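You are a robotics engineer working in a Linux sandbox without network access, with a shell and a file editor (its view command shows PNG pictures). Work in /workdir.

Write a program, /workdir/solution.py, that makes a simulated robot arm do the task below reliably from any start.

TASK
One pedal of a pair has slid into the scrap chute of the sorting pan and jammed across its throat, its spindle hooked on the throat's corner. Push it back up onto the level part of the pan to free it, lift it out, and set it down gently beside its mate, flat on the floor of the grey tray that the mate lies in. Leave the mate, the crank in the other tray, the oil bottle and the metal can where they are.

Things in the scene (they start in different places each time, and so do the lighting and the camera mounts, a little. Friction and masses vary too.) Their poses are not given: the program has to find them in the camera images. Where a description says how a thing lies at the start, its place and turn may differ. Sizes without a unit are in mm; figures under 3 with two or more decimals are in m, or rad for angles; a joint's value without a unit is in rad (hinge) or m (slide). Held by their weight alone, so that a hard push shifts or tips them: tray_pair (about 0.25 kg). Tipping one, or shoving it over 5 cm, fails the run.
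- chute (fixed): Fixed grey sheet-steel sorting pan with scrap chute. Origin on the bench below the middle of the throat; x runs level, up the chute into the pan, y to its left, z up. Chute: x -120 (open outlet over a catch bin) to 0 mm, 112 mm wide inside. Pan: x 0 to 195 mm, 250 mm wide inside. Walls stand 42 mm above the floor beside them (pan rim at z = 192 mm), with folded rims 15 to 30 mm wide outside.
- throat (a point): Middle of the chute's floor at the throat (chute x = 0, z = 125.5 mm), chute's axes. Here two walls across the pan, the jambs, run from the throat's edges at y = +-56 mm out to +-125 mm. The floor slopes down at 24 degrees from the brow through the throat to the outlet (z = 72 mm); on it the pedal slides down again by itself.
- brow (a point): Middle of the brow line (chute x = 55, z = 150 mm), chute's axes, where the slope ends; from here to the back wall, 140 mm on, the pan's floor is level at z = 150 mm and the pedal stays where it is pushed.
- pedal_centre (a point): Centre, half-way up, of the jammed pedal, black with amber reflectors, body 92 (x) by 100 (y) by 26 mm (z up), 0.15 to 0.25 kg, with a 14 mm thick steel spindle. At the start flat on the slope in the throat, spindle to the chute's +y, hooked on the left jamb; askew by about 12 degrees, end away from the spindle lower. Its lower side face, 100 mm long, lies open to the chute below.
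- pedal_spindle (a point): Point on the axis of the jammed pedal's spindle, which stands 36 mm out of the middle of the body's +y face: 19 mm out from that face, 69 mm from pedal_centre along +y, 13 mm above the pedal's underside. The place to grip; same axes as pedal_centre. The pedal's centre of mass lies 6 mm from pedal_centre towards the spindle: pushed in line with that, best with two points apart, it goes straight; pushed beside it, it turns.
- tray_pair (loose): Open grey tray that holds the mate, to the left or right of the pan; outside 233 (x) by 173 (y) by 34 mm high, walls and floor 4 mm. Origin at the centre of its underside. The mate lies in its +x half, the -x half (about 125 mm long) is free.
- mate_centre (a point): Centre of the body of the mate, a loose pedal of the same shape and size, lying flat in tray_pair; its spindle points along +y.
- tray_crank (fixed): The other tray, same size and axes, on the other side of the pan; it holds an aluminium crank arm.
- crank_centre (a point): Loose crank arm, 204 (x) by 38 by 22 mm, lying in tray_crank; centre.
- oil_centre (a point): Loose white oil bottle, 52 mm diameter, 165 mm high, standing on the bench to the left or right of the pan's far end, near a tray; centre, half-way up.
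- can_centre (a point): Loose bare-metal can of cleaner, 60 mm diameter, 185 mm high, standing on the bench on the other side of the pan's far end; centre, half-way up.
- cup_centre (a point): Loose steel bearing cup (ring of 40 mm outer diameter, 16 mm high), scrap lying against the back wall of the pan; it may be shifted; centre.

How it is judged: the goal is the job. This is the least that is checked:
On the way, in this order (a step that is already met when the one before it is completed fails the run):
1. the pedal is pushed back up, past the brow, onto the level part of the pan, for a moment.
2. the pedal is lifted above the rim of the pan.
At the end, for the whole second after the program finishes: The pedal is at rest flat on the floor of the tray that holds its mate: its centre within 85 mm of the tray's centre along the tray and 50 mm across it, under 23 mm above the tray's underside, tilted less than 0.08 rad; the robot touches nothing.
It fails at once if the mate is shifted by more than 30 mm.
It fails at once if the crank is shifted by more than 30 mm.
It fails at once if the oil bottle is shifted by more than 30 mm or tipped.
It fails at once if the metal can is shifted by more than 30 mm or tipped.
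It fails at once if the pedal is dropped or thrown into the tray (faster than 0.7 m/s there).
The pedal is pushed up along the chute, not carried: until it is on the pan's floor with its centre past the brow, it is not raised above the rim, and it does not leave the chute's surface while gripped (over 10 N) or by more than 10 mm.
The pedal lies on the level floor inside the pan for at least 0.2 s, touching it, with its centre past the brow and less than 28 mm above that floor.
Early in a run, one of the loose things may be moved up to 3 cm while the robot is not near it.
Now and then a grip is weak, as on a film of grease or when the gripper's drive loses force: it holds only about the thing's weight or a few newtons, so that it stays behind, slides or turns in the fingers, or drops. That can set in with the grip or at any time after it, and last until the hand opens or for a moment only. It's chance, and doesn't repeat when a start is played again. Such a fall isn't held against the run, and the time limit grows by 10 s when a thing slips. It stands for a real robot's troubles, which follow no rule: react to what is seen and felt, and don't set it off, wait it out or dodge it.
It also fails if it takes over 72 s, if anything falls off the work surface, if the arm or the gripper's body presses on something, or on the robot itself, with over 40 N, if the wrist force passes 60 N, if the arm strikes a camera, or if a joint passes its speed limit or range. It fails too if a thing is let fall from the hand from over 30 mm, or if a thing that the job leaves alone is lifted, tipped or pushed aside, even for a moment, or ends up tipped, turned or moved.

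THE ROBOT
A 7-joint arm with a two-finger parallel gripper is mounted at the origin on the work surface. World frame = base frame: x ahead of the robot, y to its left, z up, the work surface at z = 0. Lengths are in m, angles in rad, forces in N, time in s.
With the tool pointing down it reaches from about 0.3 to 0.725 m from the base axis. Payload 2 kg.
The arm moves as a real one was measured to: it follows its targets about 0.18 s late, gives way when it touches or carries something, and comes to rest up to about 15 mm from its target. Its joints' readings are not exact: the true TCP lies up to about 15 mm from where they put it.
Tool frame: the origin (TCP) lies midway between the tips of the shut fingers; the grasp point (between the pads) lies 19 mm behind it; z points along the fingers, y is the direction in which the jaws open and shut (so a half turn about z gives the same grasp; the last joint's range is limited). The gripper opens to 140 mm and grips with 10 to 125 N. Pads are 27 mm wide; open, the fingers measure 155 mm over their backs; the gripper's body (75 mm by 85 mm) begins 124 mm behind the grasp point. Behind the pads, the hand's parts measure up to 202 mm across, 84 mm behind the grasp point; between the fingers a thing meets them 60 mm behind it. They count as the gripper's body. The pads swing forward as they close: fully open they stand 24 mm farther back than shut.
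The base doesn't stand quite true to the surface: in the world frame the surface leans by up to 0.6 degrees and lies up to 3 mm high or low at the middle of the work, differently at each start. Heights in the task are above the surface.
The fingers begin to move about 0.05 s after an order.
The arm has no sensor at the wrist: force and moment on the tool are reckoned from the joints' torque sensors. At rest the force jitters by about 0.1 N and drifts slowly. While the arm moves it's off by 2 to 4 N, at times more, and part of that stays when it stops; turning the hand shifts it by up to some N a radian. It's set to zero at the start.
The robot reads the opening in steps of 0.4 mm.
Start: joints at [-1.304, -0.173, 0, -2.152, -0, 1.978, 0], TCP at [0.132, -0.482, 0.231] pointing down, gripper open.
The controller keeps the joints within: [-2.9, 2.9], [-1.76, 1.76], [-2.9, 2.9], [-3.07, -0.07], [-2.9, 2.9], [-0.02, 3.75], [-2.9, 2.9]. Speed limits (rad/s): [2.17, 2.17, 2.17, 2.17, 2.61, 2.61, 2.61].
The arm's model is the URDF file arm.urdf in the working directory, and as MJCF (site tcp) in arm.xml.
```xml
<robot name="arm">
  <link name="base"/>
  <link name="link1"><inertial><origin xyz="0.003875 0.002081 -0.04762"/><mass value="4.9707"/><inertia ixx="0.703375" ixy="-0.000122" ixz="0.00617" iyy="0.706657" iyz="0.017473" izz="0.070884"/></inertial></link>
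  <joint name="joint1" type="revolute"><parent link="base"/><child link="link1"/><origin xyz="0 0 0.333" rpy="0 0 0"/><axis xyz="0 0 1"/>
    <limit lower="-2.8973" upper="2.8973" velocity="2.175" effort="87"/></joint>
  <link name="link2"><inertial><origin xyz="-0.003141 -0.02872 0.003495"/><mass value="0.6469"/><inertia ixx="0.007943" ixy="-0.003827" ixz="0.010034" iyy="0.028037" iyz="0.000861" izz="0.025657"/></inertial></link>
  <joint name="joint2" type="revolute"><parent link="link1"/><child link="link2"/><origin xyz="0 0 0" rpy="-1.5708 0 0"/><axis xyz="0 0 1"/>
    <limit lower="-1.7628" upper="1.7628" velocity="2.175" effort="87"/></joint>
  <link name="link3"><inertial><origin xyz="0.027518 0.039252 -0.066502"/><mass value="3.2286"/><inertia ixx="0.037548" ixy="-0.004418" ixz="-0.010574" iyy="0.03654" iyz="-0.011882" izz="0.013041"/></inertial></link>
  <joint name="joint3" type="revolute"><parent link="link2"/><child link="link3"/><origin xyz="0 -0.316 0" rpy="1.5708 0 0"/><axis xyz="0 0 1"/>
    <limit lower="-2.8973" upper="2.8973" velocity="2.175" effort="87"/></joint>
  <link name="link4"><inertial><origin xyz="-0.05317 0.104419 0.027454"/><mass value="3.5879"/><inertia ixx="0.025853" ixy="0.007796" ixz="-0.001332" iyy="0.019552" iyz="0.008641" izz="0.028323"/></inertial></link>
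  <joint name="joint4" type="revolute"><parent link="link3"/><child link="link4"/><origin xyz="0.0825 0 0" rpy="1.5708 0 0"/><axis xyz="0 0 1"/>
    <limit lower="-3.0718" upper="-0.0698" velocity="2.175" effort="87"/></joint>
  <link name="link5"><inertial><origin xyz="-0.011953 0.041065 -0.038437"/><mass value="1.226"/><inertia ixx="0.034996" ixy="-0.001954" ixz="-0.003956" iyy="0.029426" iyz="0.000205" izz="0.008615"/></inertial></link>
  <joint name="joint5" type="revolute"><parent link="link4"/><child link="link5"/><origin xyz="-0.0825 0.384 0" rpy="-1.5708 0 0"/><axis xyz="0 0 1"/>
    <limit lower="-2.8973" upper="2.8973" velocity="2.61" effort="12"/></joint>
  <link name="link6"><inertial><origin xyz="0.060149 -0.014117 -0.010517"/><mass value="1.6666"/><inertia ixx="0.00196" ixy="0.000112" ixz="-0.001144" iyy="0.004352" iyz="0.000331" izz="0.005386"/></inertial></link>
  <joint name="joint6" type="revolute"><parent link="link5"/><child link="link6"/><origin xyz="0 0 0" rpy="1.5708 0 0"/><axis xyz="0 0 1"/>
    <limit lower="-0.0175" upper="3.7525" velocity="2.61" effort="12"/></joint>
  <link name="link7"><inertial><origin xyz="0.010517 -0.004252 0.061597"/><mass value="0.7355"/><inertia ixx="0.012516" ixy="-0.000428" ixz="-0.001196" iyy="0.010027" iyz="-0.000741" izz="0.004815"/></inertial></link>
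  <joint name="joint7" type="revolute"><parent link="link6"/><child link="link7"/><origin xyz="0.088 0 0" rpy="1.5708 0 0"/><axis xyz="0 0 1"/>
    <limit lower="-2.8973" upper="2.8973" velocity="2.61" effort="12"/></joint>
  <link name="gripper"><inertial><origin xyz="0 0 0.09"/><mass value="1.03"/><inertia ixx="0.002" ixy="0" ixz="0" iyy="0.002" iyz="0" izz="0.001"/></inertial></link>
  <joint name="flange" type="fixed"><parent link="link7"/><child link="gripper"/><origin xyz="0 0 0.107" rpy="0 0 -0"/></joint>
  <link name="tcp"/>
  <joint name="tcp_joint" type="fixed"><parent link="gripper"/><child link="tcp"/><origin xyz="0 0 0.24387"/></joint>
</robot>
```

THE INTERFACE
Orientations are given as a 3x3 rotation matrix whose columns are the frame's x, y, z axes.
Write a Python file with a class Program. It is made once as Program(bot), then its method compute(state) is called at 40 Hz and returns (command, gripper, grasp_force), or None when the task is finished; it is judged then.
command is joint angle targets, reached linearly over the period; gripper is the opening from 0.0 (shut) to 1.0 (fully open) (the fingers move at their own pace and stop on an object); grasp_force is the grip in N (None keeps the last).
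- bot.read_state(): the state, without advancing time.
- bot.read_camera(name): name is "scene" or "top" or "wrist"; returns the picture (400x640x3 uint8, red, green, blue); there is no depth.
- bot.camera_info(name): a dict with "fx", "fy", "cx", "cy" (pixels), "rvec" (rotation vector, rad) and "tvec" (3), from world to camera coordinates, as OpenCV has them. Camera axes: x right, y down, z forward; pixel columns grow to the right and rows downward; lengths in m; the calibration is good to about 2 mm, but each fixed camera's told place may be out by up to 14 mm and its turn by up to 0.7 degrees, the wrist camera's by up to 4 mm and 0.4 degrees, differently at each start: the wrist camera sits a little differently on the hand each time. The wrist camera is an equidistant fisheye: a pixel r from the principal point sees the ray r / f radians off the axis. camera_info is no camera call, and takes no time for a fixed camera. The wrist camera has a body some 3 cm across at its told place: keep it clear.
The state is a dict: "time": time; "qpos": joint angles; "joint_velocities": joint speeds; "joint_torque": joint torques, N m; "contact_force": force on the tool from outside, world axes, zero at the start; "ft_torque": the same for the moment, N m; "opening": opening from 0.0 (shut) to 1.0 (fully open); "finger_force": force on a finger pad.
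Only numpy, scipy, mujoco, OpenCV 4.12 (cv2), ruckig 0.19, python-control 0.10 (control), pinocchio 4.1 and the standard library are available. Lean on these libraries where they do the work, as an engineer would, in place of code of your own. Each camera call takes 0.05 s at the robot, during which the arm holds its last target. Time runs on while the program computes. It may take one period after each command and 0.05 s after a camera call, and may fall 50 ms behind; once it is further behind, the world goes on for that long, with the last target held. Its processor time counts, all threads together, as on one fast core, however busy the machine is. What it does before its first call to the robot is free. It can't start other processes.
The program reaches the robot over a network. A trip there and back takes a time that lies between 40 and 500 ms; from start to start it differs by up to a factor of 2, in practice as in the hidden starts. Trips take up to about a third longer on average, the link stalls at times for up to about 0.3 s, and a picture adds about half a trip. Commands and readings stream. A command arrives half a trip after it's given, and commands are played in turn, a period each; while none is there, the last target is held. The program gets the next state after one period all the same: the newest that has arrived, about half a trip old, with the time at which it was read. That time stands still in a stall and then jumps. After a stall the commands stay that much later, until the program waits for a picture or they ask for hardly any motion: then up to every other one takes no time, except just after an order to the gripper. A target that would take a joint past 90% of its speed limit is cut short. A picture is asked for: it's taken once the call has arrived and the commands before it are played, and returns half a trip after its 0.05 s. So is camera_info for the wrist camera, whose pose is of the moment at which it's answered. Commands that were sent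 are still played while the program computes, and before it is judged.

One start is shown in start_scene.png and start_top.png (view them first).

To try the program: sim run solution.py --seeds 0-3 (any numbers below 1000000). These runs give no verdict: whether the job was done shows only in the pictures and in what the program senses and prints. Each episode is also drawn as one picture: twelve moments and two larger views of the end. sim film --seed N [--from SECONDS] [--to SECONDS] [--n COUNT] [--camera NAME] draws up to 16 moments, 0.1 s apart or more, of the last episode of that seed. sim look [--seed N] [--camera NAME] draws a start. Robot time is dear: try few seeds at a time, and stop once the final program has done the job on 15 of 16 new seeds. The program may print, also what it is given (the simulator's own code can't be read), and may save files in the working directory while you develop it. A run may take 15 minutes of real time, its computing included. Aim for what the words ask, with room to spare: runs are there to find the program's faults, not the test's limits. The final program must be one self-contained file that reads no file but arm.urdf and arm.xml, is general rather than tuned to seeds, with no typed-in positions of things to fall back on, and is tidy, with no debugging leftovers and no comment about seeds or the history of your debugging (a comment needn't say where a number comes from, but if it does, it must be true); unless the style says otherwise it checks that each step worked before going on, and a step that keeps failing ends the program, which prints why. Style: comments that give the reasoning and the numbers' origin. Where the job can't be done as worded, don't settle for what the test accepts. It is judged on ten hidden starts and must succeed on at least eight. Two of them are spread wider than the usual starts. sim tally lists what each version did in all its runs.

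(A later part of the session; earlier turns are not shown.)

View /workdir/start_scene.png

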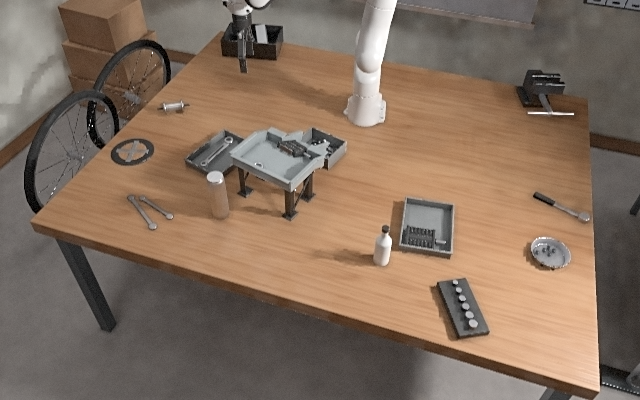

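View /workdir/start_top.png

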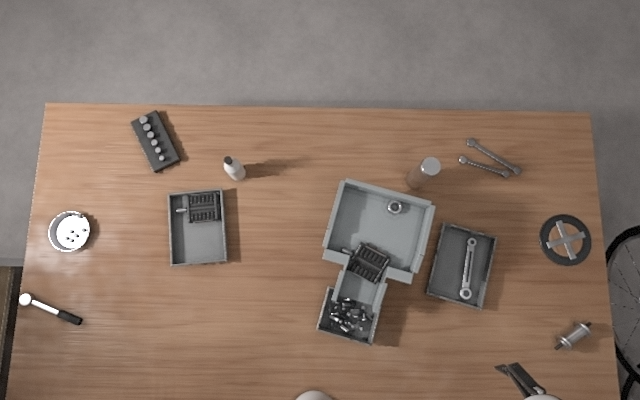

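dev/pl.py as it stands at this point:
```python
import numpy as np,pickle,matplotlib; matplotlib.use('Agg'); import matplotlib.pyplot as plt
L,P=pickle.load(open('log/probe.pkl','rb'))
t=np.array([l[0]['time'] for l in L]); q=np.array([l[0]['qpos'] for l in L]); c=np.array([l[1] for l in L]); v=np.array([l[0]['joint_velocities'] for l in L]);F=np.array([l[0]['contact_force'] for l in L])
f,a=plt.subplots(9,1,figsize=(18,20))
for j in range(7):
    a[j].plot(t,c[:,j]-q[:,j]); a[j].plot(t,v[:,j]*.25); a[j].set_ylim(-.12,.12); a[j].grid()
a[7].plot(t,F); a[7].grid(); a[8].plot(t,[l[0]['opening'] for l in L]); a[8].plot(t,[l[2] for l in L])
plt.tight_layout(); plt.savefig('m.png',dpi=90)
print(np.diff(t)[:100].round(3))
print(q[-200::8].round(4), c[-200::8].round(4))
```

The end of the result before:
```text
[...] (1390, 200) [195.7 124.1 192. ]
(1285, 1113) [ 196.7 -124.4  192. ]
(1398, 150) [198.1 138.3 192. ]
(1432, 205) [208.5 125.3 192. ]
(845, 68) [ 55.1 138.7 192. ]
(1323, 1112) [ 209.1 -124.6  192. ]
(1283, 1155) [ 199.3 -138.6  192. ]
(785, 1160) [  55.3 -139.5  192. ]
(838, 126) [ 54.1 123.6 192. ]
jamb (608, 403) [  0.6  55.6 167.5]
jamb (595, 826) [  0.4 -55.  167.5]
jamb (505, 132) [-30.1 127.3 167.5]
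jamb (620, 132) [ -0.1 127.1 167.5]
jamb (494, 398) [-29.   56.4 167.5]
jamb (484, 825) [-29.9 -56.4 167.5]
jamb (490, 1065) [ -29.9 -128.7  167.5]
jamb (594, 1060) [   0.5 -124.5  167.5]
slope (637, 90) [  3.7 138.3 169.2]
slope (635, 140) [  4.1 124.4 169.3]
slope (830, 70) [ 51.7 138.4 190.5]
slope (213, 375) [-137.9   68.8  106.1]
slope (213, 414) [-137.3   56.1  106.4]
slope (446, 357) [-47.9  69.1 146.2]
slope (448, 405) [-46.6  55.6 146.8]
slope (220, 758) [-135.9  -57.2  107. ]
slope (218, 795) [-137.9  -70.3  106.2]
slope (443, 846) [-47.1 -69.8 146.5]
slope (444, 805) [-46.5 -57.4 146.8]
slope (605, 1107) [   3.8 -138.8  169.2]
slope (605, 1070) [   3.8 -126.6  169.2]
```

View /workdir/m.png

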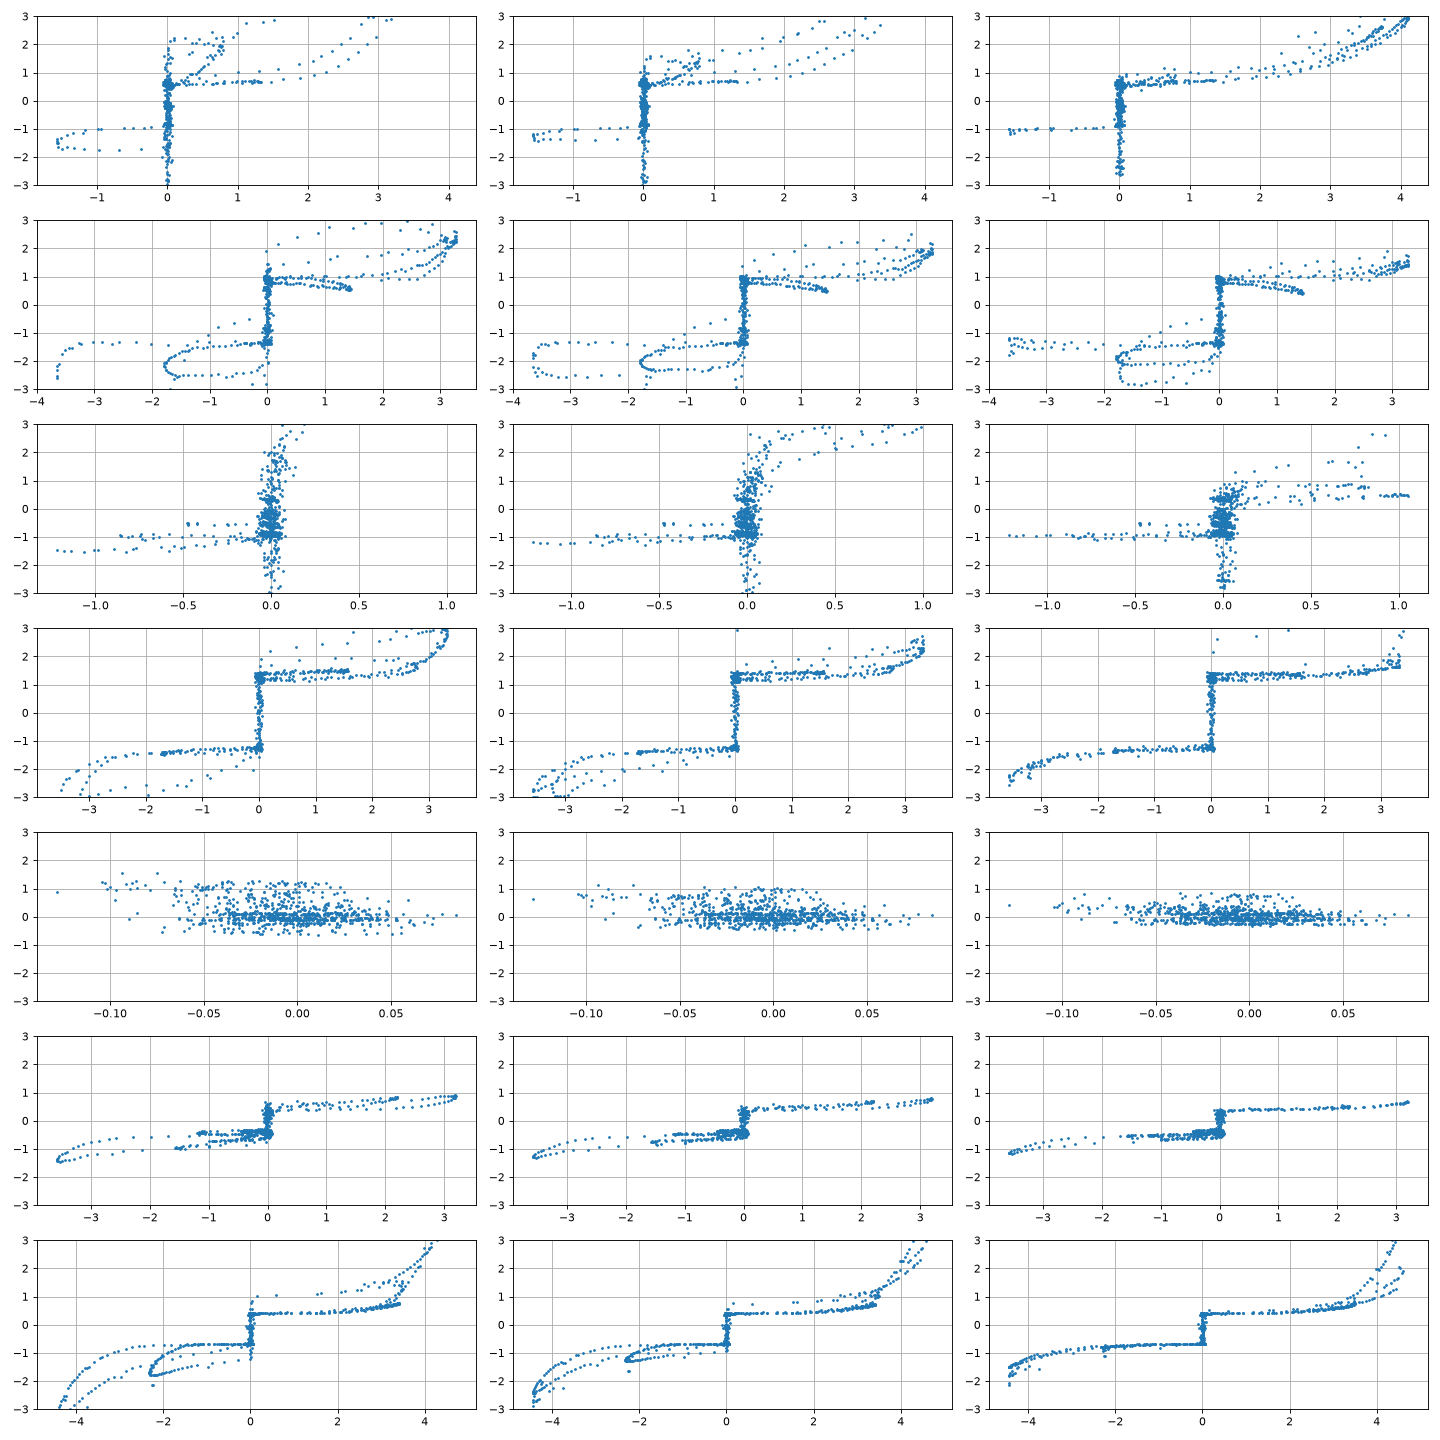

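```bash
cd /workdir; cat > dev/p1_head.py <<'E'
import cv2
import mujoco
import numpy as np
from scipy.optimize import least_squares
from scipy.spatial.transform import Rotation

cv2.setNumThreads(1)  # the time of all threads is charged, so more of them gain nothing

# ---------------------------------------------------------------- sizes (m), from the task
SLOPE = np.radians(24)
BROW_X, BACK_X, OUTLET_X = 0.055, 0.195, -0.120
FLOOR_Z, WALL = 0.150, 0.042
RIM_Z = FLOOR_Z + WALL
PAN_Y, CHUTE_Y = 0.125, 0.056             # inside half widths
PEDAL = np.array([0.046, 0.050, 0.013])   # half sizes of the body
SPINDLE_END, SPINDLE_R, MASS_Y = 0.086, 0.007, 0.006
TRAY = np.array([0.1165, 0.0865, 0.017])  # outside half sizes
TRAY_WALL = 0.004
CUP_R, CUP_H = 0.020, 0.016
STROKE, PAD_HALF, PAD_THICK = 0.140, 0.0135, 0.0075


class Failure(Exception):
    """A step could not be done; the text says why."""


# ---------------------------------------------------------------- poses (4x4 matrices)
def pose(x=0.0, y=0.0, z=0.0, yaw=0.0, pitch=0.0, roll=0.0):
    T = np.eye(4)
    T[:3, :3] = Rotation.from_euler("ZYX", [yaw, pitch, roll]).as_matrix()
    T[:3, 3] = x, y, z
    return T


def nudge(d):
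    """The pose for a shift d[:3] and a rotation vector d[3:]."""
    T = np.eye(4)
    T[:3, :3] = cv2.Rodrigues(np.array(d[3:], float))[0]
    T[:3, 3] = d[:3]
    return T


def apply(T, points):
    return np.asarray(points) @ T[:3, :3].T + T[:3, 3]


def yaw_of(T):
    return np.arctan2(T[1, 0], T[0, 0])


def tilt_of(T):
    return np.arccos(min(1.0, abs(T[2, 2])))


inv = np.linalg.inv
DOWN = pose(roll=np.pi)  # turns a z-up frame into a tool frame that points down
RAMP = pose(x=BROW_X, z=FLOOR_Z, pitch=-SLOPE)  # the slope's plane in the pan's frame


def floor_z(x):
    """Height of the pan's floor at x in the pan's frame."""
    return FLOOR_Z - np.tan(SLOPE) * max(0.0, BROW_X - x)


def setback(width):
    """How far the finger tips stand behind the TCP at an opening.

    They swing on an arc. A 0.1 m link starting 0.049 rad inward gives the task's 24 mm
    when fully open."""
    return 0.1 * (np.cos(0.049) - np.sqrt(1 - (width / 0.2 - 0.049) ** 2))


def corners(low, high):
    return np.array([[x, y, z] for x in (low[0], high[0]) for y in (low[1], high[1])
                     for z in (low[2], high[2])])


E
cat > dev/p2_vision.py <<'E'
# ---------------------------------------------------------------- pictures
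class View:
    """One picture, its camera, and a mask of the pixels in which nothing is in the way."""

    def __init__(self, image, info, camera, fisheye):
        self.camera, self.to_camera, self.fisheye = camera, inv(camera), fisheye
        self.focal = np.array([info["fx"], info["fy"]])
        self.centre = np.array([info["cx"], info["cy"]])
        rgb = cv2.GaussianBlur(image.astype(np.float32), (0, 0), 0.7)
        total = rgb.sum(axis=2) + 30
        # Both are ratios, so they change little with the light. In the bench's pictures wood
        # has a warmth near 0.2, wood under glare near 0.1, and all grey things near 0.
        self.light = np.log(total)
        self.warmth = (rgb[..., 0] - rgb[..., 2]) / total
        self.free = np.ones(total.shape, np.float32)

    def project(self, points):
        p = apply(self.to_camera, points)
        if self.fisheye:
            r = np.hypot(p[..., 0], p[..., 1]) + 1e-12
            scale = np.arctan2(r, p[..., 2]) / r
        else:
            scale = 1 / p[..., 2]
        return p[..., :2] * scale[..., None] * self.focal + self.centre

    def hide(self, points):
        """Masks the convex body with these corners; midpoints follow the fisheye's bending."""
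        points = ((points[:, None] + points[None]) / 2).reshape(-1, 3)
        hull = cv2.convexHull(np.clip(self.project(points), -5e3, 5e3).astype(np.int32))
        cv2.fillConvexPoly(self.free, hull, 0.0)

    def hide_hand(self, tool, width):
        """Masks pads, links and palm with boxes a little larger than they look in the pictures."""
        tip, inner = -setback(width), width / 2
        for side in (-1, 1):
            pad = corners((-0.016, inner - 0.003, tip - 0.07), (0.016, inner + 0.011, tip + 0.002))
            knuckle = corners((-0.021, inner - 0.002, tip - 0.085), (0.021, inner + 0.04, tip - 0.06))
            root = corners((-0.026, 0.0, -0.17), (0.026, 0.07, -0.16))
            for part in (pad, np.vstack([knuckle, root])):
                self.hide(apply(tool, part * [1, side, 1]))
        self.hide(apply(tool, corners((-0.04, -0.045, -0.19), (0.04, 0.045, -0.14))))

    def hide_pan(self, pan):
        self.hide(apply(pan, corners((-0.03, -0.14, 0.125), (0.21, 0.14, RIM_Z))))
        self.hide(apply(pan, corners((-0.23, -0.08, 0.0), (-0.1, 0.08, 0.07))))
        self.hide(apply(pan @ RAMP, corners((-0.195, -0.071, 0.0), (-0.06, 0.071, WALL))))

    def hide_pedal(self, pedal):
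        self.hide(apply(pedal, corners(-PEDAL - 0.003, PEDAL + 0.003)))
        self.hide(apply(pedal, corners((-0.009, 0, -0.009), (0.009, SPINDLE_END + 0.003, 0.009))))

    def sample(self, channel, pixels):
        pixels = pixels.astype(np.float32)
        return cv2.remap(channel, pixels[..., 0], pixels[..., 1], cv2.INTER_LINEAR)

    def greyness(self):
        """+1 on grey things, -1 on wood."""
        return np.clip((0.07 - self.warmth) / 0.04, -1, 1)


def search(view, feature, plane, reach, yaws, template, step):
    """Slides and turns a template over a plane; gives the best pose and its score.

    `template(x, y)` gives two masks: where `feature` should be high, and where low. The
    score is the difference of the two means. `reach` is the half size of the searched area."""
    size = int(template.radius / step)
    nx, ny = (int(r / step) + size for r in reach)
    x, y = np.meshgrid(np.arange(-nx, nx + 1) * step, np.arange(-ny, ny + 1) * step)
    pixels = view.project(apply(plane, np.dstack([x, y, 0 * x])))
    flat = view.sample(feature * view.free, pixels)
    u, v = np.meshgrid(*[np.arange(-size, size + 1) * step] * 2)
    best = (-np.inf, plane)
    for yaw in yaws:
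        c, s = np.cos(yaw), np.sin(yaw)
        high, low = template(c * u + s * v, c * v - s * u)
        weights = (high / high.sum() - low / low.sum()).astype(np.float32)
        _, score, _, (i, j) = cv2.minMaxLoc(cv2.matchTemplate(flat, weights, cv2.TM_CCORR))
        if score > best[0]:
            best = (score, plane @ pose(x[0, i + size], y[j + size, 0], yaw=yaw))
    return best[1], best[0]


class BoxTemplate:
    """A rectangle and a band around it."""

    def __init__(self, half, band):
        self.half, self.band = half, band
        self.radius = np.hypot(half[0] + band, half[1] + band)

    def __call__(self, x, y):
        out = np.maximum(abs(x) - self.half[0], abs(y) - self.half[1])
        return (out < 0) & (out > -2 * self.band), (out >= 0) & (out < self.band)


class PanTemplate:
    """The pan and the chute from above, about the point (CENTRE, 0), and a band beside them."""
    CENTRE, radius = 0.04, 0.25

    def __call__(self, x, y):
        x = x + self.CENTRE
        out = np.minimum(np.maximum(abs(x - 0.09) - 0.12, abs(y) - 0.138),
                         np.maximum(abs(x + 0.1) - 0.1, abs(y) - 0.068))
        return out < 0, (out >= 0) & (out < 0.025) & (x > -0.17)


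def along(segments, step=0.005):
    """Points on line segments, and the segments' directions there."""
    points, directions = [], []
    for a, b in np.array(segments, float):
        length = np.linalg.norm(b - a)
        n = max(2, int(length / step))
        points.append(a + np.outer((np.arange(n) + 0.5) / n, b - a))
        directions.append(np.tile((b - a) / length, (n, 1)))
    return np.vstack(points), np.vstack(directions)


def box_outline(half, eye):
    """A box's edges between a face that the eye sees and one it does not, all in one sense."""
    segments = []
    for i in range(3):
        for j in set(range(3)) - {i}:
            for si in (-1, 1):
                for sj in (-1, 1):
                    if si * eye[i] > half[i] and sj * eye[j] <= half[j]:
                        ni, nj = si * np.eye(3)[i], sj * np.eye(3)[j]
                        middle, run = (ni + nj) * half, np.cross(ni, nj) * half
                        segments.append((middle - run, middle + run))
    return segments


def pan_edges():
    """Both edges of the folded rims. Their widths and ends were measured in a wrist picture."""
    def top(x, y):
        return x, y, floor_z(x) + WALL
    jamb = floor_z(0) + WALL
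    segments = [(top(x, -PAN_Y), top(x, PAN_Y)) for x in (BACK_X, BACK_X + 0.0145)]
    for side in (-1, 1):
        for out in (0, 0.0145):
            y, chute = side * (PAN_Y + out), side * (CHUTE_Y + out)
            segments += [(top(0.057, y), top(BACK_X, y)), (top(0.005, y), top(0.051, y)),
                         (top(-0.135, chute), top(-0.048, chute))]
        segments += [((x, side * 0.06, jamb), (x, side * PAN_Y, jamb)) for x in (0, -0.030)]
    return segments


def fit_edges(view, start, segments, strength, sigma, reaches):
    """Moves a pose until the model's edges lie on the picture's.

    Each model point looks along its normal, `reach` pixels either way, for the strongest step.
    `strength(d_light, d_warmth)` says what counts as a step; `sigma` says how far each of the
    six coordinates may be expected to differ from `start`. Gives the pose and the share of
    the unhidden points that found an edge where the model puts it."""
    points, directions = along(segments)
    sigma, d = np.array(sigma), np.zeros(6)
    for reach in reaches:
        T = start @ nudge(d * sigma)
        pixels = view.project(apply(T, points))
        tangent = view.project(apply(T, points + 0.001 * directions)) - pixels
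        normal = tangent[:, ::-1] * [-1, 1] / np.linalg.norm(tangent, axis=1, keepdims=True)
        offsets = np.arange(-reach - 1, reach + 1.1, 0.5)
        lines = pixels[:, None] + offsets[None, :, None] * normal[:, None]
        seen = view.sample(view.free, lines).min(axis=1) > 0.99
        light, warmth = (view.sample(c, lines) for c in (view.light, view.warmth))
        steps = strength(light[:, 4:] - light[:, :-4], warmth[:, 4:] - warmth[:, :-4])
        offsets = offsets[2:-2]
        peak = np.argmax(steps * np.exp(-0.5 * (offsets / reach) ** 2), axis=1)
        height = steps[np.arange(len(peak)), peak]
        use = seen & (height > 0.06)
        if use.sum() < 12:
            return start, 0.0
        found = (pixels + offsets[peak, None] * normal)[use]
        weight = np.minimum(height[use] / 0.25, 1.0)

        def miss(d):
            now = view.project(apply(start @ nudge(d * sigma), points[use]))
            return ((now - found) * normal[use]).sum(axis=1)

        d = least_squares(lambda d: np.r_[weight * miss(d), d], d, loss="soft_l1" if reach > 3 else "cauchy",
                          f_scale=1.0, max_nfev=6).x
    return start @ nudge(d * sigma), (abs(miss(d)) < 1.5).sum() / seen.sum()


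def eye_in(view, frame):
    return apply(inv(frame), view.camera[:3, 3])


def fit_pan(view, guess):
    """The pan's pose from its rims."""
    pivot = pose(PanTemplate.CENTRE, z=RIM_Z - 0.01)  # turn it about the rims, not the feet
    plane, _ = search(view, view.greyness(), guess @ pivot, (0.06, 0.06),
                      np.radians([-4, -2, 0, 2, 4]), PanTemplate(), 0.003)
    segments = apply(inv(pivot), np.array(pan_edges()))
    T, quality = fit_edges(view, plane, segments, lambda dl, dw: np.hypot(dl, 3 * dw),
                           (0.01, 0.01, 0.01, 0.02, 0.02, 0.05), (7, 5, 3, 2))
    return T @ inv(pivot), quality


def fit_tray(view, guess, reach):
    """A tray's pose from its outline, grey against wood."""
    rim, middle = pose(z=2 * TRAY[2]), pose(z=TRAY[2])
    plane, _ = search(view, view.greyness(), guess @ rim, (reach, reach),
                      np.radians(np.arange(-9, 10, 3)), BoxTemplate(TRAY, 0.015), 0.003)
    box = plane @ inv(rim) @ middle
    T, quality = fit_edges(view, box, box_outline(TRAY, eye_in(view, box)), lambda dl, dw: 3 * dw,
                           (0.01, 0.01, 0.01, 0.005, 0.005, 0.05), (9, 5, 3, 2))
    return T @ inv(middle), quality


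def fit_pedal(view, guess, sigma, reaches=(7, 5, 3, 2)):
    """A pedal's pose from its outline, dark against whatever is behind it."""
    return fit_edges(view, guess, box_outline(PEDAL, eye_in(view, guess)),
                     lambda dl, dw: dl + 2 * np.maximum(dw, 0), sigma, reaches)


LYING = (0.01, 0.01, 0.0005, 0.005, 0.005, 0.1)  # sigma of a pedal that lies on a known floor


def darkness(view):
    return np.median(view.light) - view.light


def find_pedal(view, guess, reach, turn):
    """A pedal that lies flat within `reach` and `turn` of the guess."""
    plane, contrast = search(view, darkness(view), guess, (reach, reach),
                             np.arange(-turn, turn + 0.01, 0.07), BoxTemplate(PEDAL + 0.001, 0.012), 0.002)
    return fit_pedal(view, plane, LYING)


def camera_pose(info):
    return inv(nudge(np.r_[np.ravel(info["tvec"]), np.ravel(info["rvec"])]))


E
cat > dev/vt.py <<'E'
import pickle,time
exec(open('dev/p1_head.py').read()+open('dev/p2_vision.py').read())
np.set_printoptions(precision=1,suppress=True,linewidth=170)
m=mujoco.MjModel.from_xml_path('arm.xml'); d=mujoco.MjData(m)
def fk(q):
    d.qpos[:]=q; mujoco.mj_kinematics(m,d); T=np.eye(4); T[:3,3]=d.site_xpos[0]; T[:3,:3]=d.site_xmat[0].reshape(3,3); return T
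def show(T): return np.r_[T[:3,3]*1e3,Rotation.from_matrix(T[:3,:3]).as_euler('ZYX',degrees=True)]
def draw(im,v,T,seg,col,k=2):
    for p in v.project(apply(T,along(seg,.004)[0])): cv2.circle(im,tuple(((p+.5)*k-.5).round().astype(int)),1,col,-1)
def canvas(im,v,k=2):
    im=im[...,::-1].copy(); im[v.free<.5]=im[v.free<.5]*[1.8,1,1]%256
    return cv2.resize(im,None,fx=k,fy=k,interpolation=cv2.INTER_CUBIC)
if __name__=='__main__':
  L,P=pickle.load(open('log/probe.pkl','rb'))
  n,im,ci,st,c=P[0]; v=View(im,ci,camera_pose(ci),False)
  t=time.time()
  pl,s=search(v,v.greyness(),pose(.55,0,RIM_Z-.01),(.25,.4),np.radians(np.arange(-45,46,3)),PanTemplate(),.005)
  pan=pl@inv(pose(PanTemplate.CENTRE,z=RIM_Z-.01)); print(show(pan),s,time.time()-t)
  v.hide_pan(pan); o=canvas(im,v); draw(o,v,pan,pan_edges(),(0,255,0))
  tr=[]
  for side in (1,-1):
    pl,s=search(v,v.greyness(),pose(.5,pan[1,3]+side*.35,.034),(.25,.25),np.radians(np.arange(-45,46,3)),BoxTemplate(TRAY,.015),.005)
    T=pl@pose(z=-.034); tr.append(T); print(show(T),s); draw(o,v,T@pose(z=.017),box_outline(TRAY,eye_in(v,T)),(0,0,255))
  O=[o]
  for n,im,ci,st,c in [p for p in P if p[0]=='wrist'][1:]:
    v=View(im,ci,camera_pose(ci),True); v.hide_hand(fk(st['qpos']),st['opening']*.14); o=canvas(im,v)
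    if len(O)<7:
        t=time.time(); T,q=fit_pan(v,pan); print('pan',show(T),round(q,2),time.time()-t); draw(o,v,T,pan_edges(),(0,255,0))
        t=time.time(); Pd,q=find_pedal(v,T@RAMP@pose(-.055,0,.013,-.2),.03,.21); print('   ped',show(inv(T@RAMP)@Pd),round(q,2),time.time()-t); draw(o,v,Pd,box_outline(PEDAL,eye_in(v,Pd)),(0,0,255))
    else:
        t=time.time(); T,q=fit_tray(v,tr[0],.05); print('tray',show(T),round(q,2),time.time()-t); draw(o,v,T@pose(z=.017),box_outline(TRAY,eye_in(v,T@pose(z=.017))),(0,255,0))
        t=time.time(); Pd,q=find_pedal(v,T@pose(.055,-.01,.017),.03,.21); print('   ped',show(inv(T)@Pd),round(q,2),time.time()-t); draw(o,v,Pd,box_outline(PEDAL,eye_in(v,Pd)),(0,0,255))
    O.append(o)
  O=[o[:,150:1100] for o in O]
  cv2.imwrite('m.png',np.vstack([np.hstack([O[0],O[1]]),np.hstack([O[3],O[5]])]))
  cv2.imwrite('z.png',np.vstack([np.hstack([O[6],O[7]]),np.hstack([O[8],O[9]])]))
E
python dev/vt.py
```

View /workdir/m.png

View /workdir/z.png

```text
[546.4 -64.6   0.  -15.    0.    0. ] 1.6644868850708008 0.03851437568664551
[475.  360.4   0.    0.    0.    0. ] 1.3651044368743896
[ 445.  -329.6    0.   -12.     0.     0. ] 1.4793674945831299
pan [510.5 -84.1   3.2 -16.3  -0.1  -5.3] 0.79 0.03689098358154297
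   ped [-28.6   6.7  13.   -4.3  -0.    0. ] 0.72 0.027313947677612305
pan [523.1 -69.5  -1.5 -13.6  -0.4  -0.5] 0.77 0.03657102584838867
   ped [-40.8  -7.7  13.   -1.9   0.   -0. ] 0.89 0.024137020111083984
pan [544.1 -77.2  10.9 -14.9  -1.4   0. ] 0.88 0.036963462829589844
   ped [-80.    8.6  12.9   0.4   0.    0. ] 0.47 0.02629876136779785
pan [520.8 -68.2  -1.9 -13.7  -0.4  -0.4] 0.77 0.03535056114196777
   ped [-83.2  11.8  13.    0.6   0.   -0. ] 0.0 0.010277986526489258
pan [525.6 -79.9  41.4  -9.8  11.1   2.9] 0.48 0.03534412384033203
   ped [-73.9   1.9  13.  -15.    0.    0. ] 0.49 0.023450851440429688
pan [549.9 -74.5  -9.  -13.3   1.5   1.7] 0.76 0.034198760986328125
   ped [-92.4  -7.   -5.4 -16.8  -0.1  -0. ] 0.58 0.023358583450317383
tray [475.5 347.2  24.3   4.5  -3.   -0.1] 1.0 0.026322364807128906
   ped [ 62.8 -25.2  17.    1.1   0.   -0.1] 0.87 0.02830958366394043
tray [472.7 354.2  17.5   4.8  -0.    0. ] 1.0 0.024972915649414062
   ped [ 60.3 -27.8  17.1  -0.2   0.    0. ] 0.81 0.02174520492553711
tray [473.5 352.4  19.6   4.7  -0.4   0. ] 1.0 0.025310277938842773
   ped [ 58.2 -24.9  17.1   0.6  -0.   -0. ] 0.97 0.020812511444091797
```

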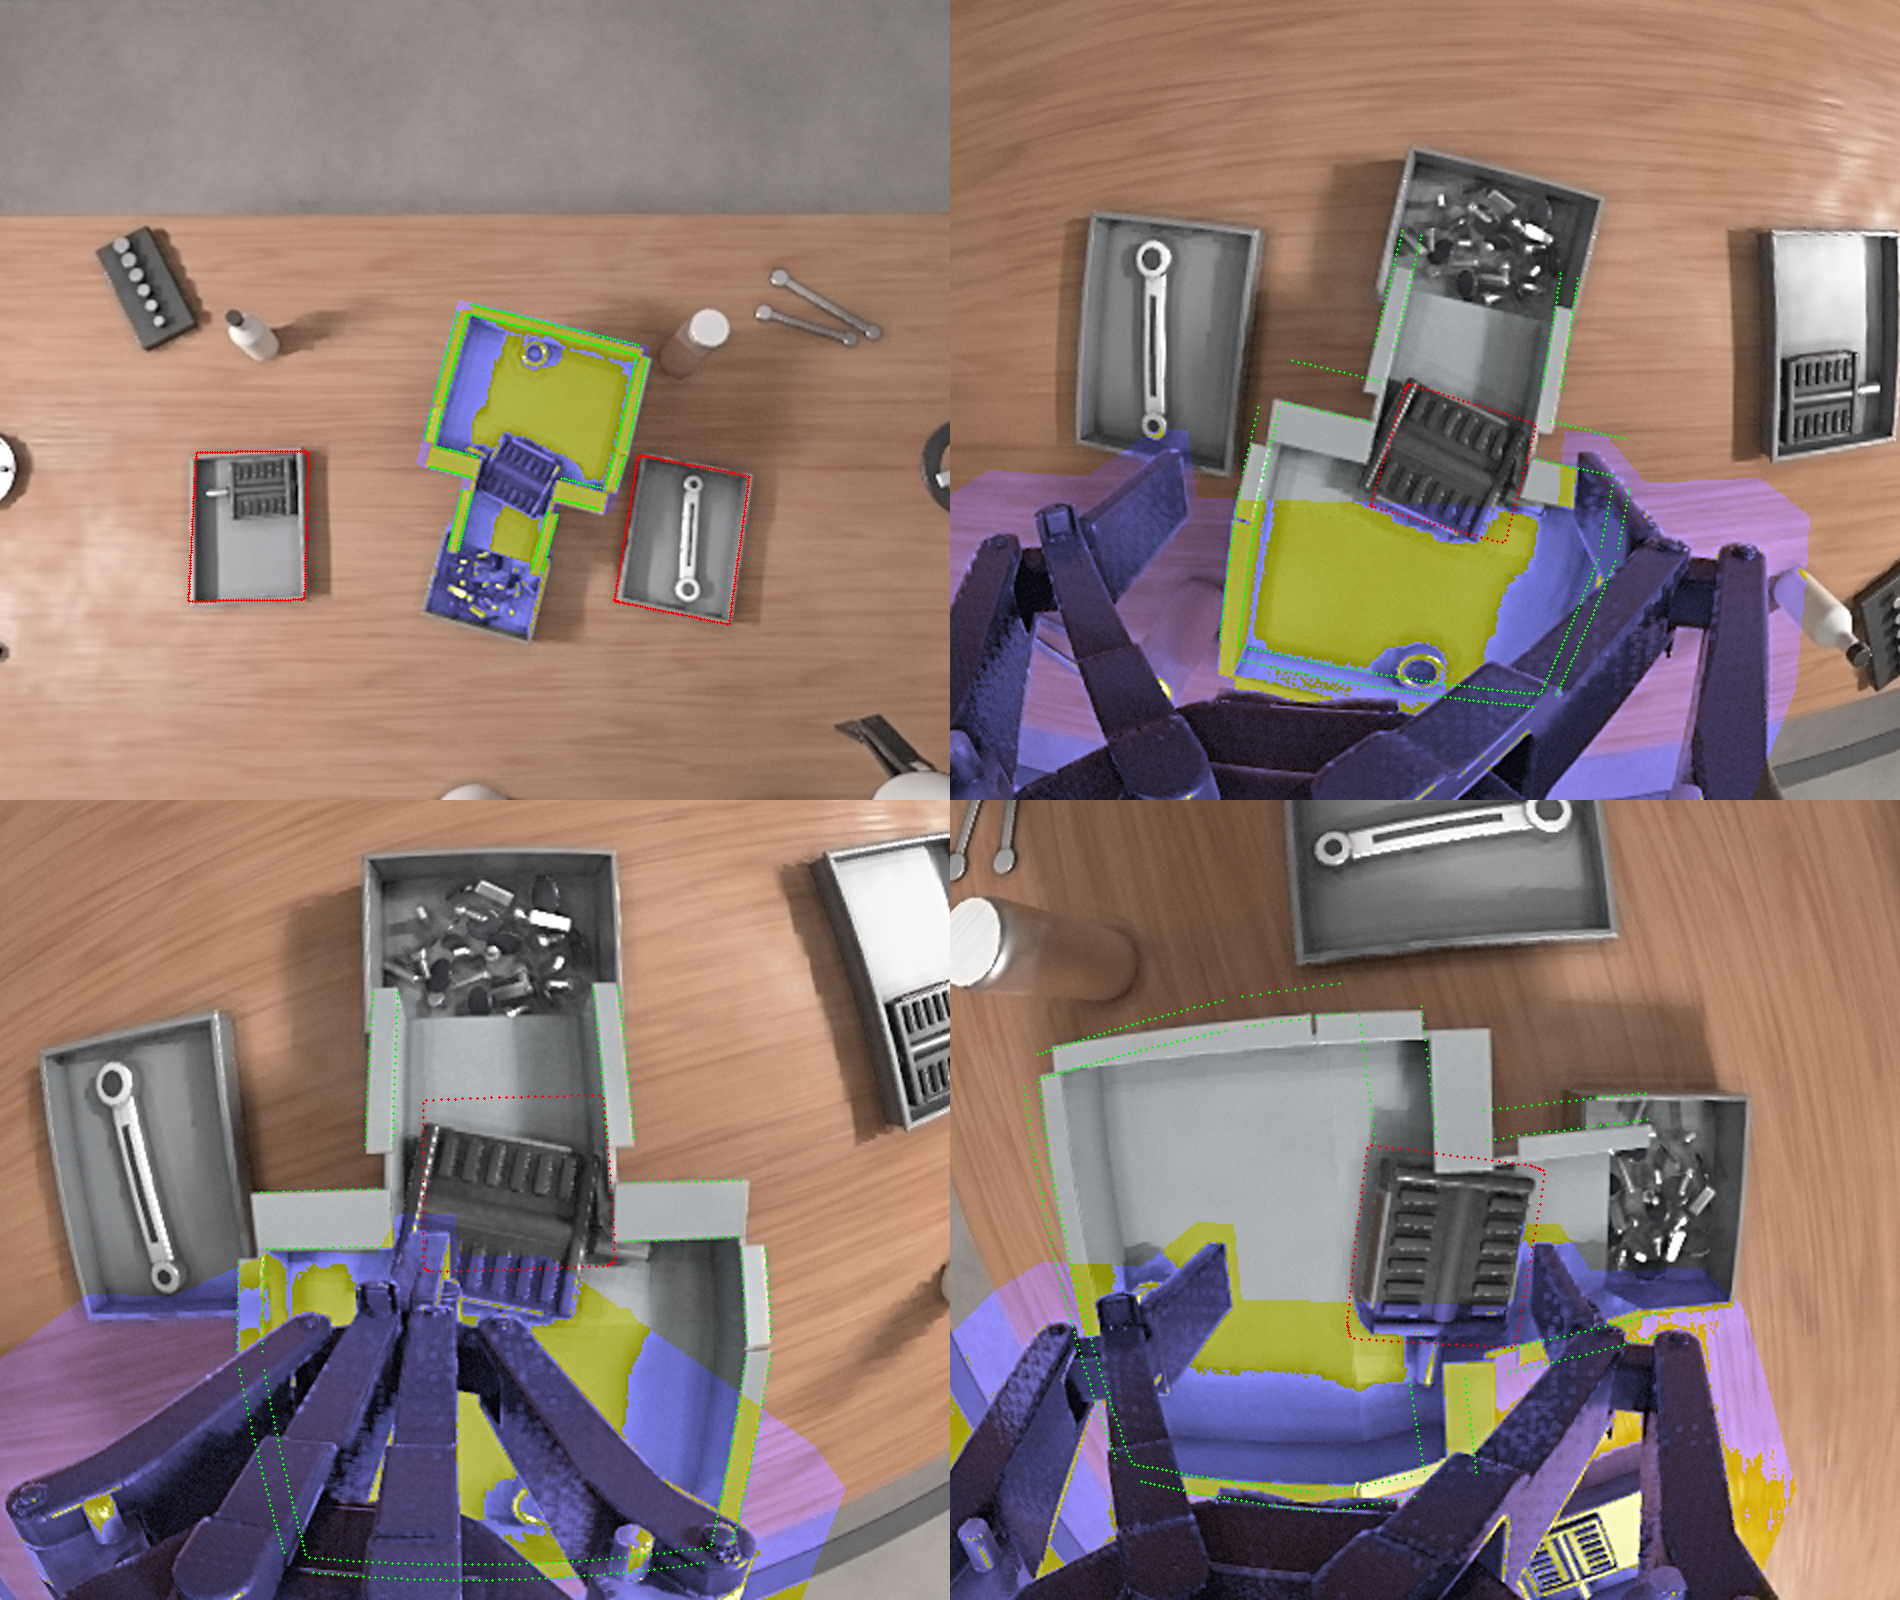

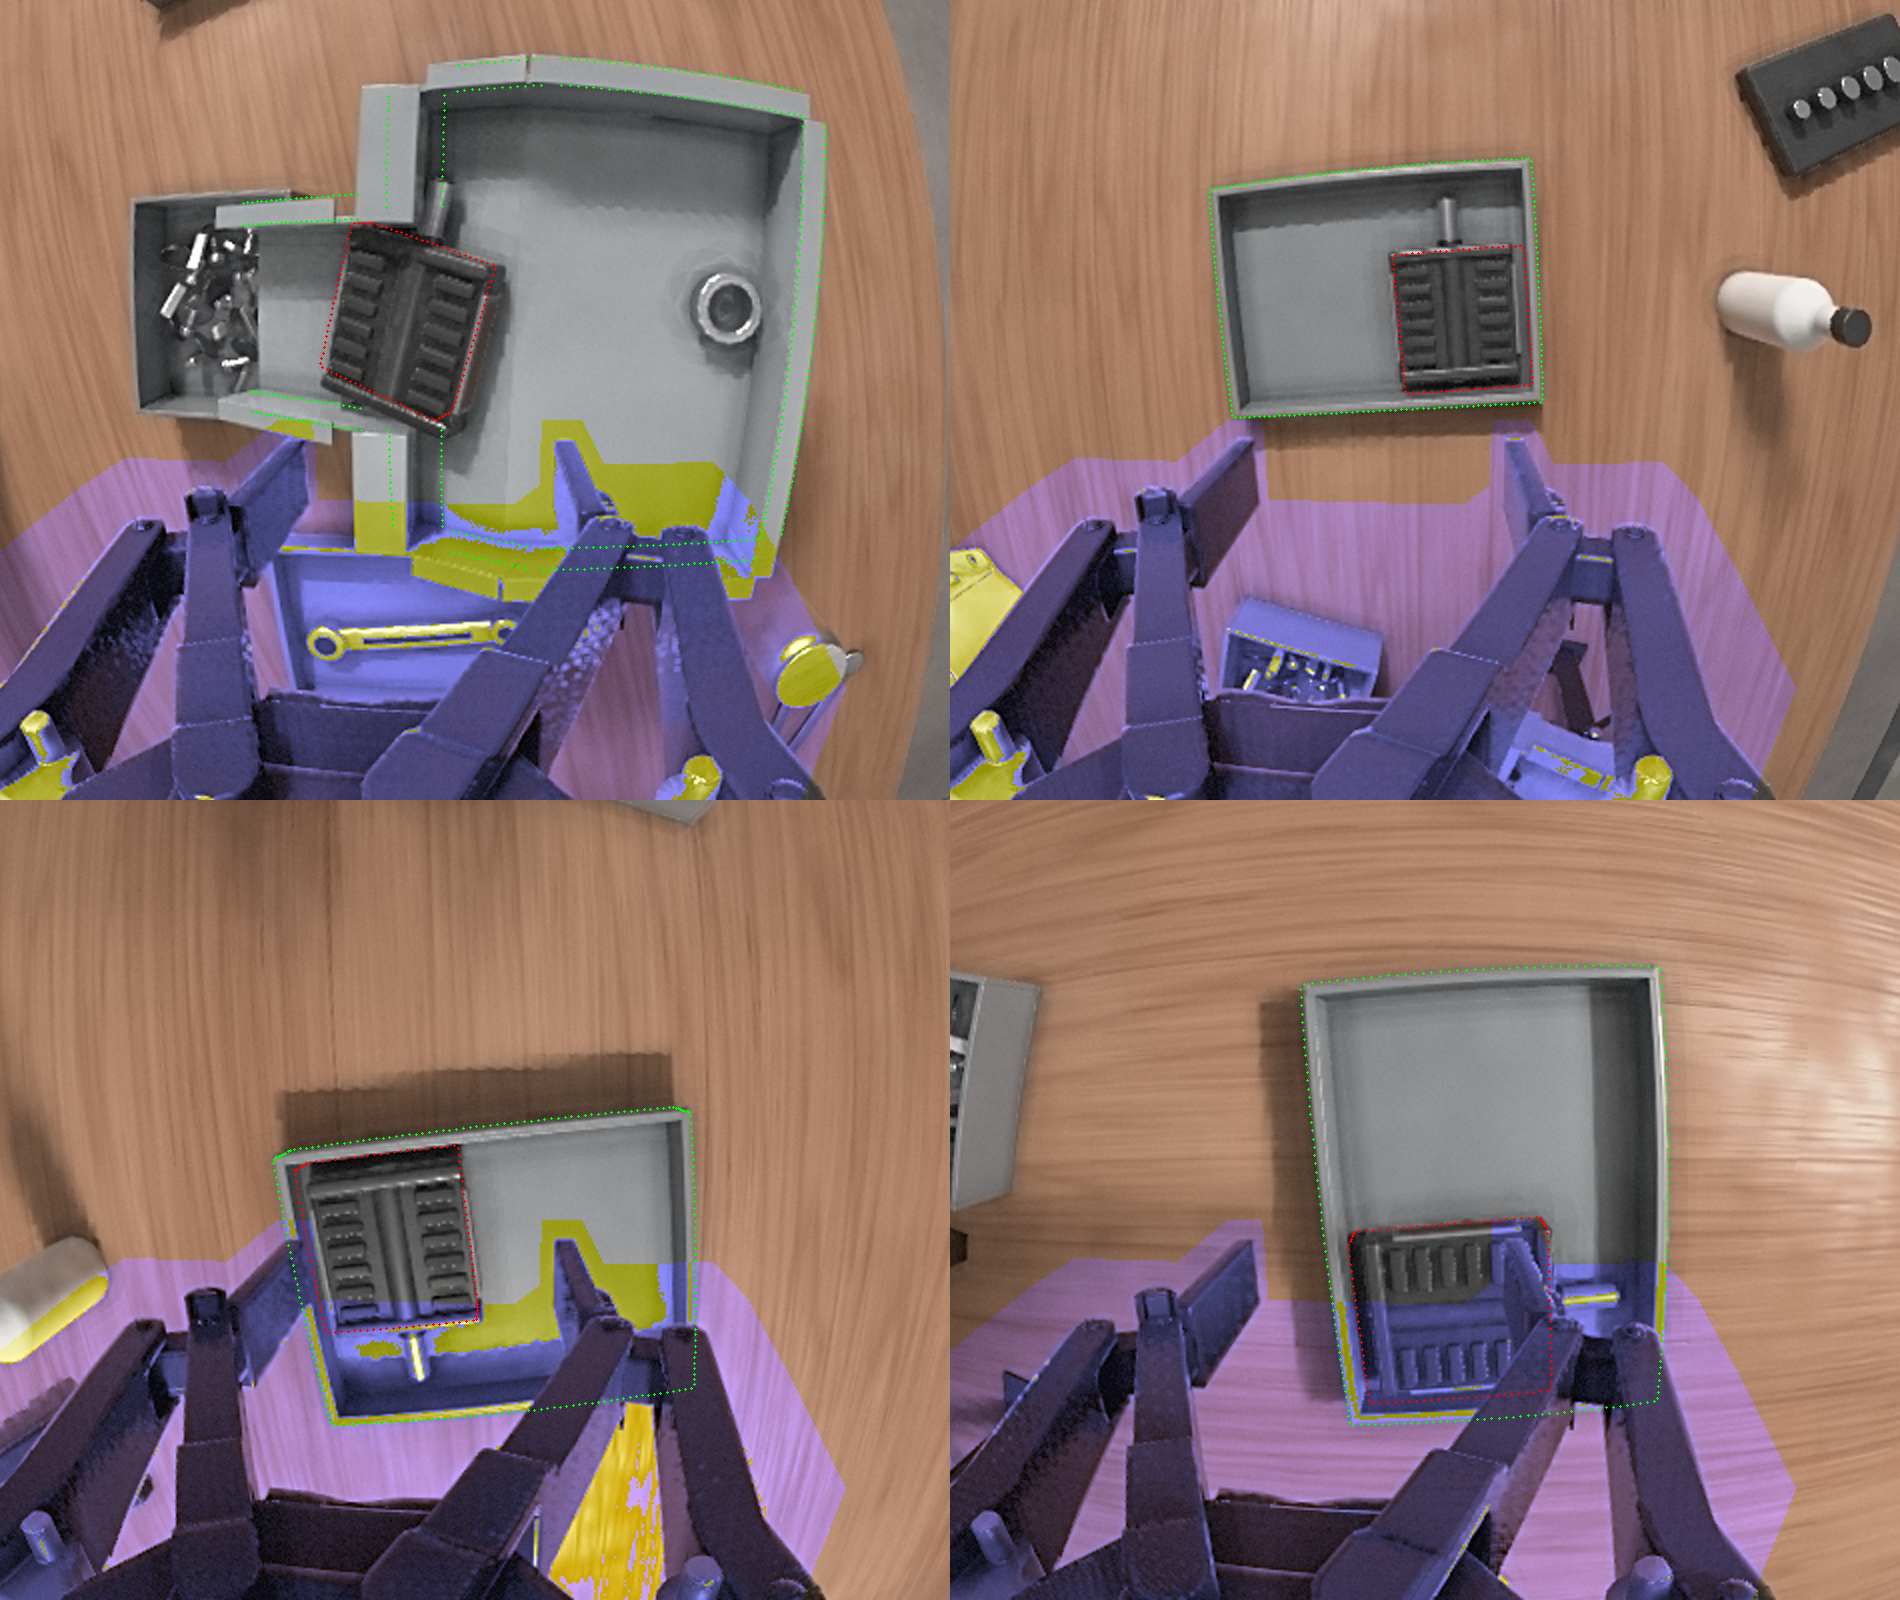

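```bash
cd /workdir; cat > dev/prof.py <<'E'
exec(open('dev/vt.py').read().split("if __name__")[0])
import matplotlib; matplotlib.use('Agg'); import matplotlib.pyplot as plt
L,P=pickle.load(open('log/probe.pkl','rb'))
W=[p for p in P if p[0]=='wrist'][1:]
f,ax=plt.subplots(3,4,figsize=(18,12))
for r,(n,im,ci,st,c) in enumerate(W[6:]):
    v=View(im,ci,camera_pose(ci),True); v.hide_hand(fk(st['qpos']),st['opening']*.14)
    T,q=fit_tray(v,pose(.474,.352,.018,.08),.02)
    for k,(ax_,s) in enumerate([(0,1),(0,-1),(1,1),(1,-1)]):
        o=np.arange(-14,10,.25)/1e3; a=np.linspace(-.05,.05,40); X=np.zeros((40,len(o),3)); X[...,2]=.034; X[...,ax_]=s*(TRAY[ax_]+o); X[...,1-ax_]=a[:,None]
        px=v.project(apply(T,X)); l=np.median(v.sample(v.light,px),0)
        ax[r,k].plot(o*1e3,l-l[-1]); ax[r,k].plot(o*1e3,3*np.median(v.sample(v.warmth,px),0)); ax[r,k].grid(); ax[r,k].set_title(str((ax_,s,eye_in(v,T)*1e3)))
plt.tight_layout(); plt.savefig('m.png',dpi=80)
E
python dev/prof.py
```

View /workdir/m.png

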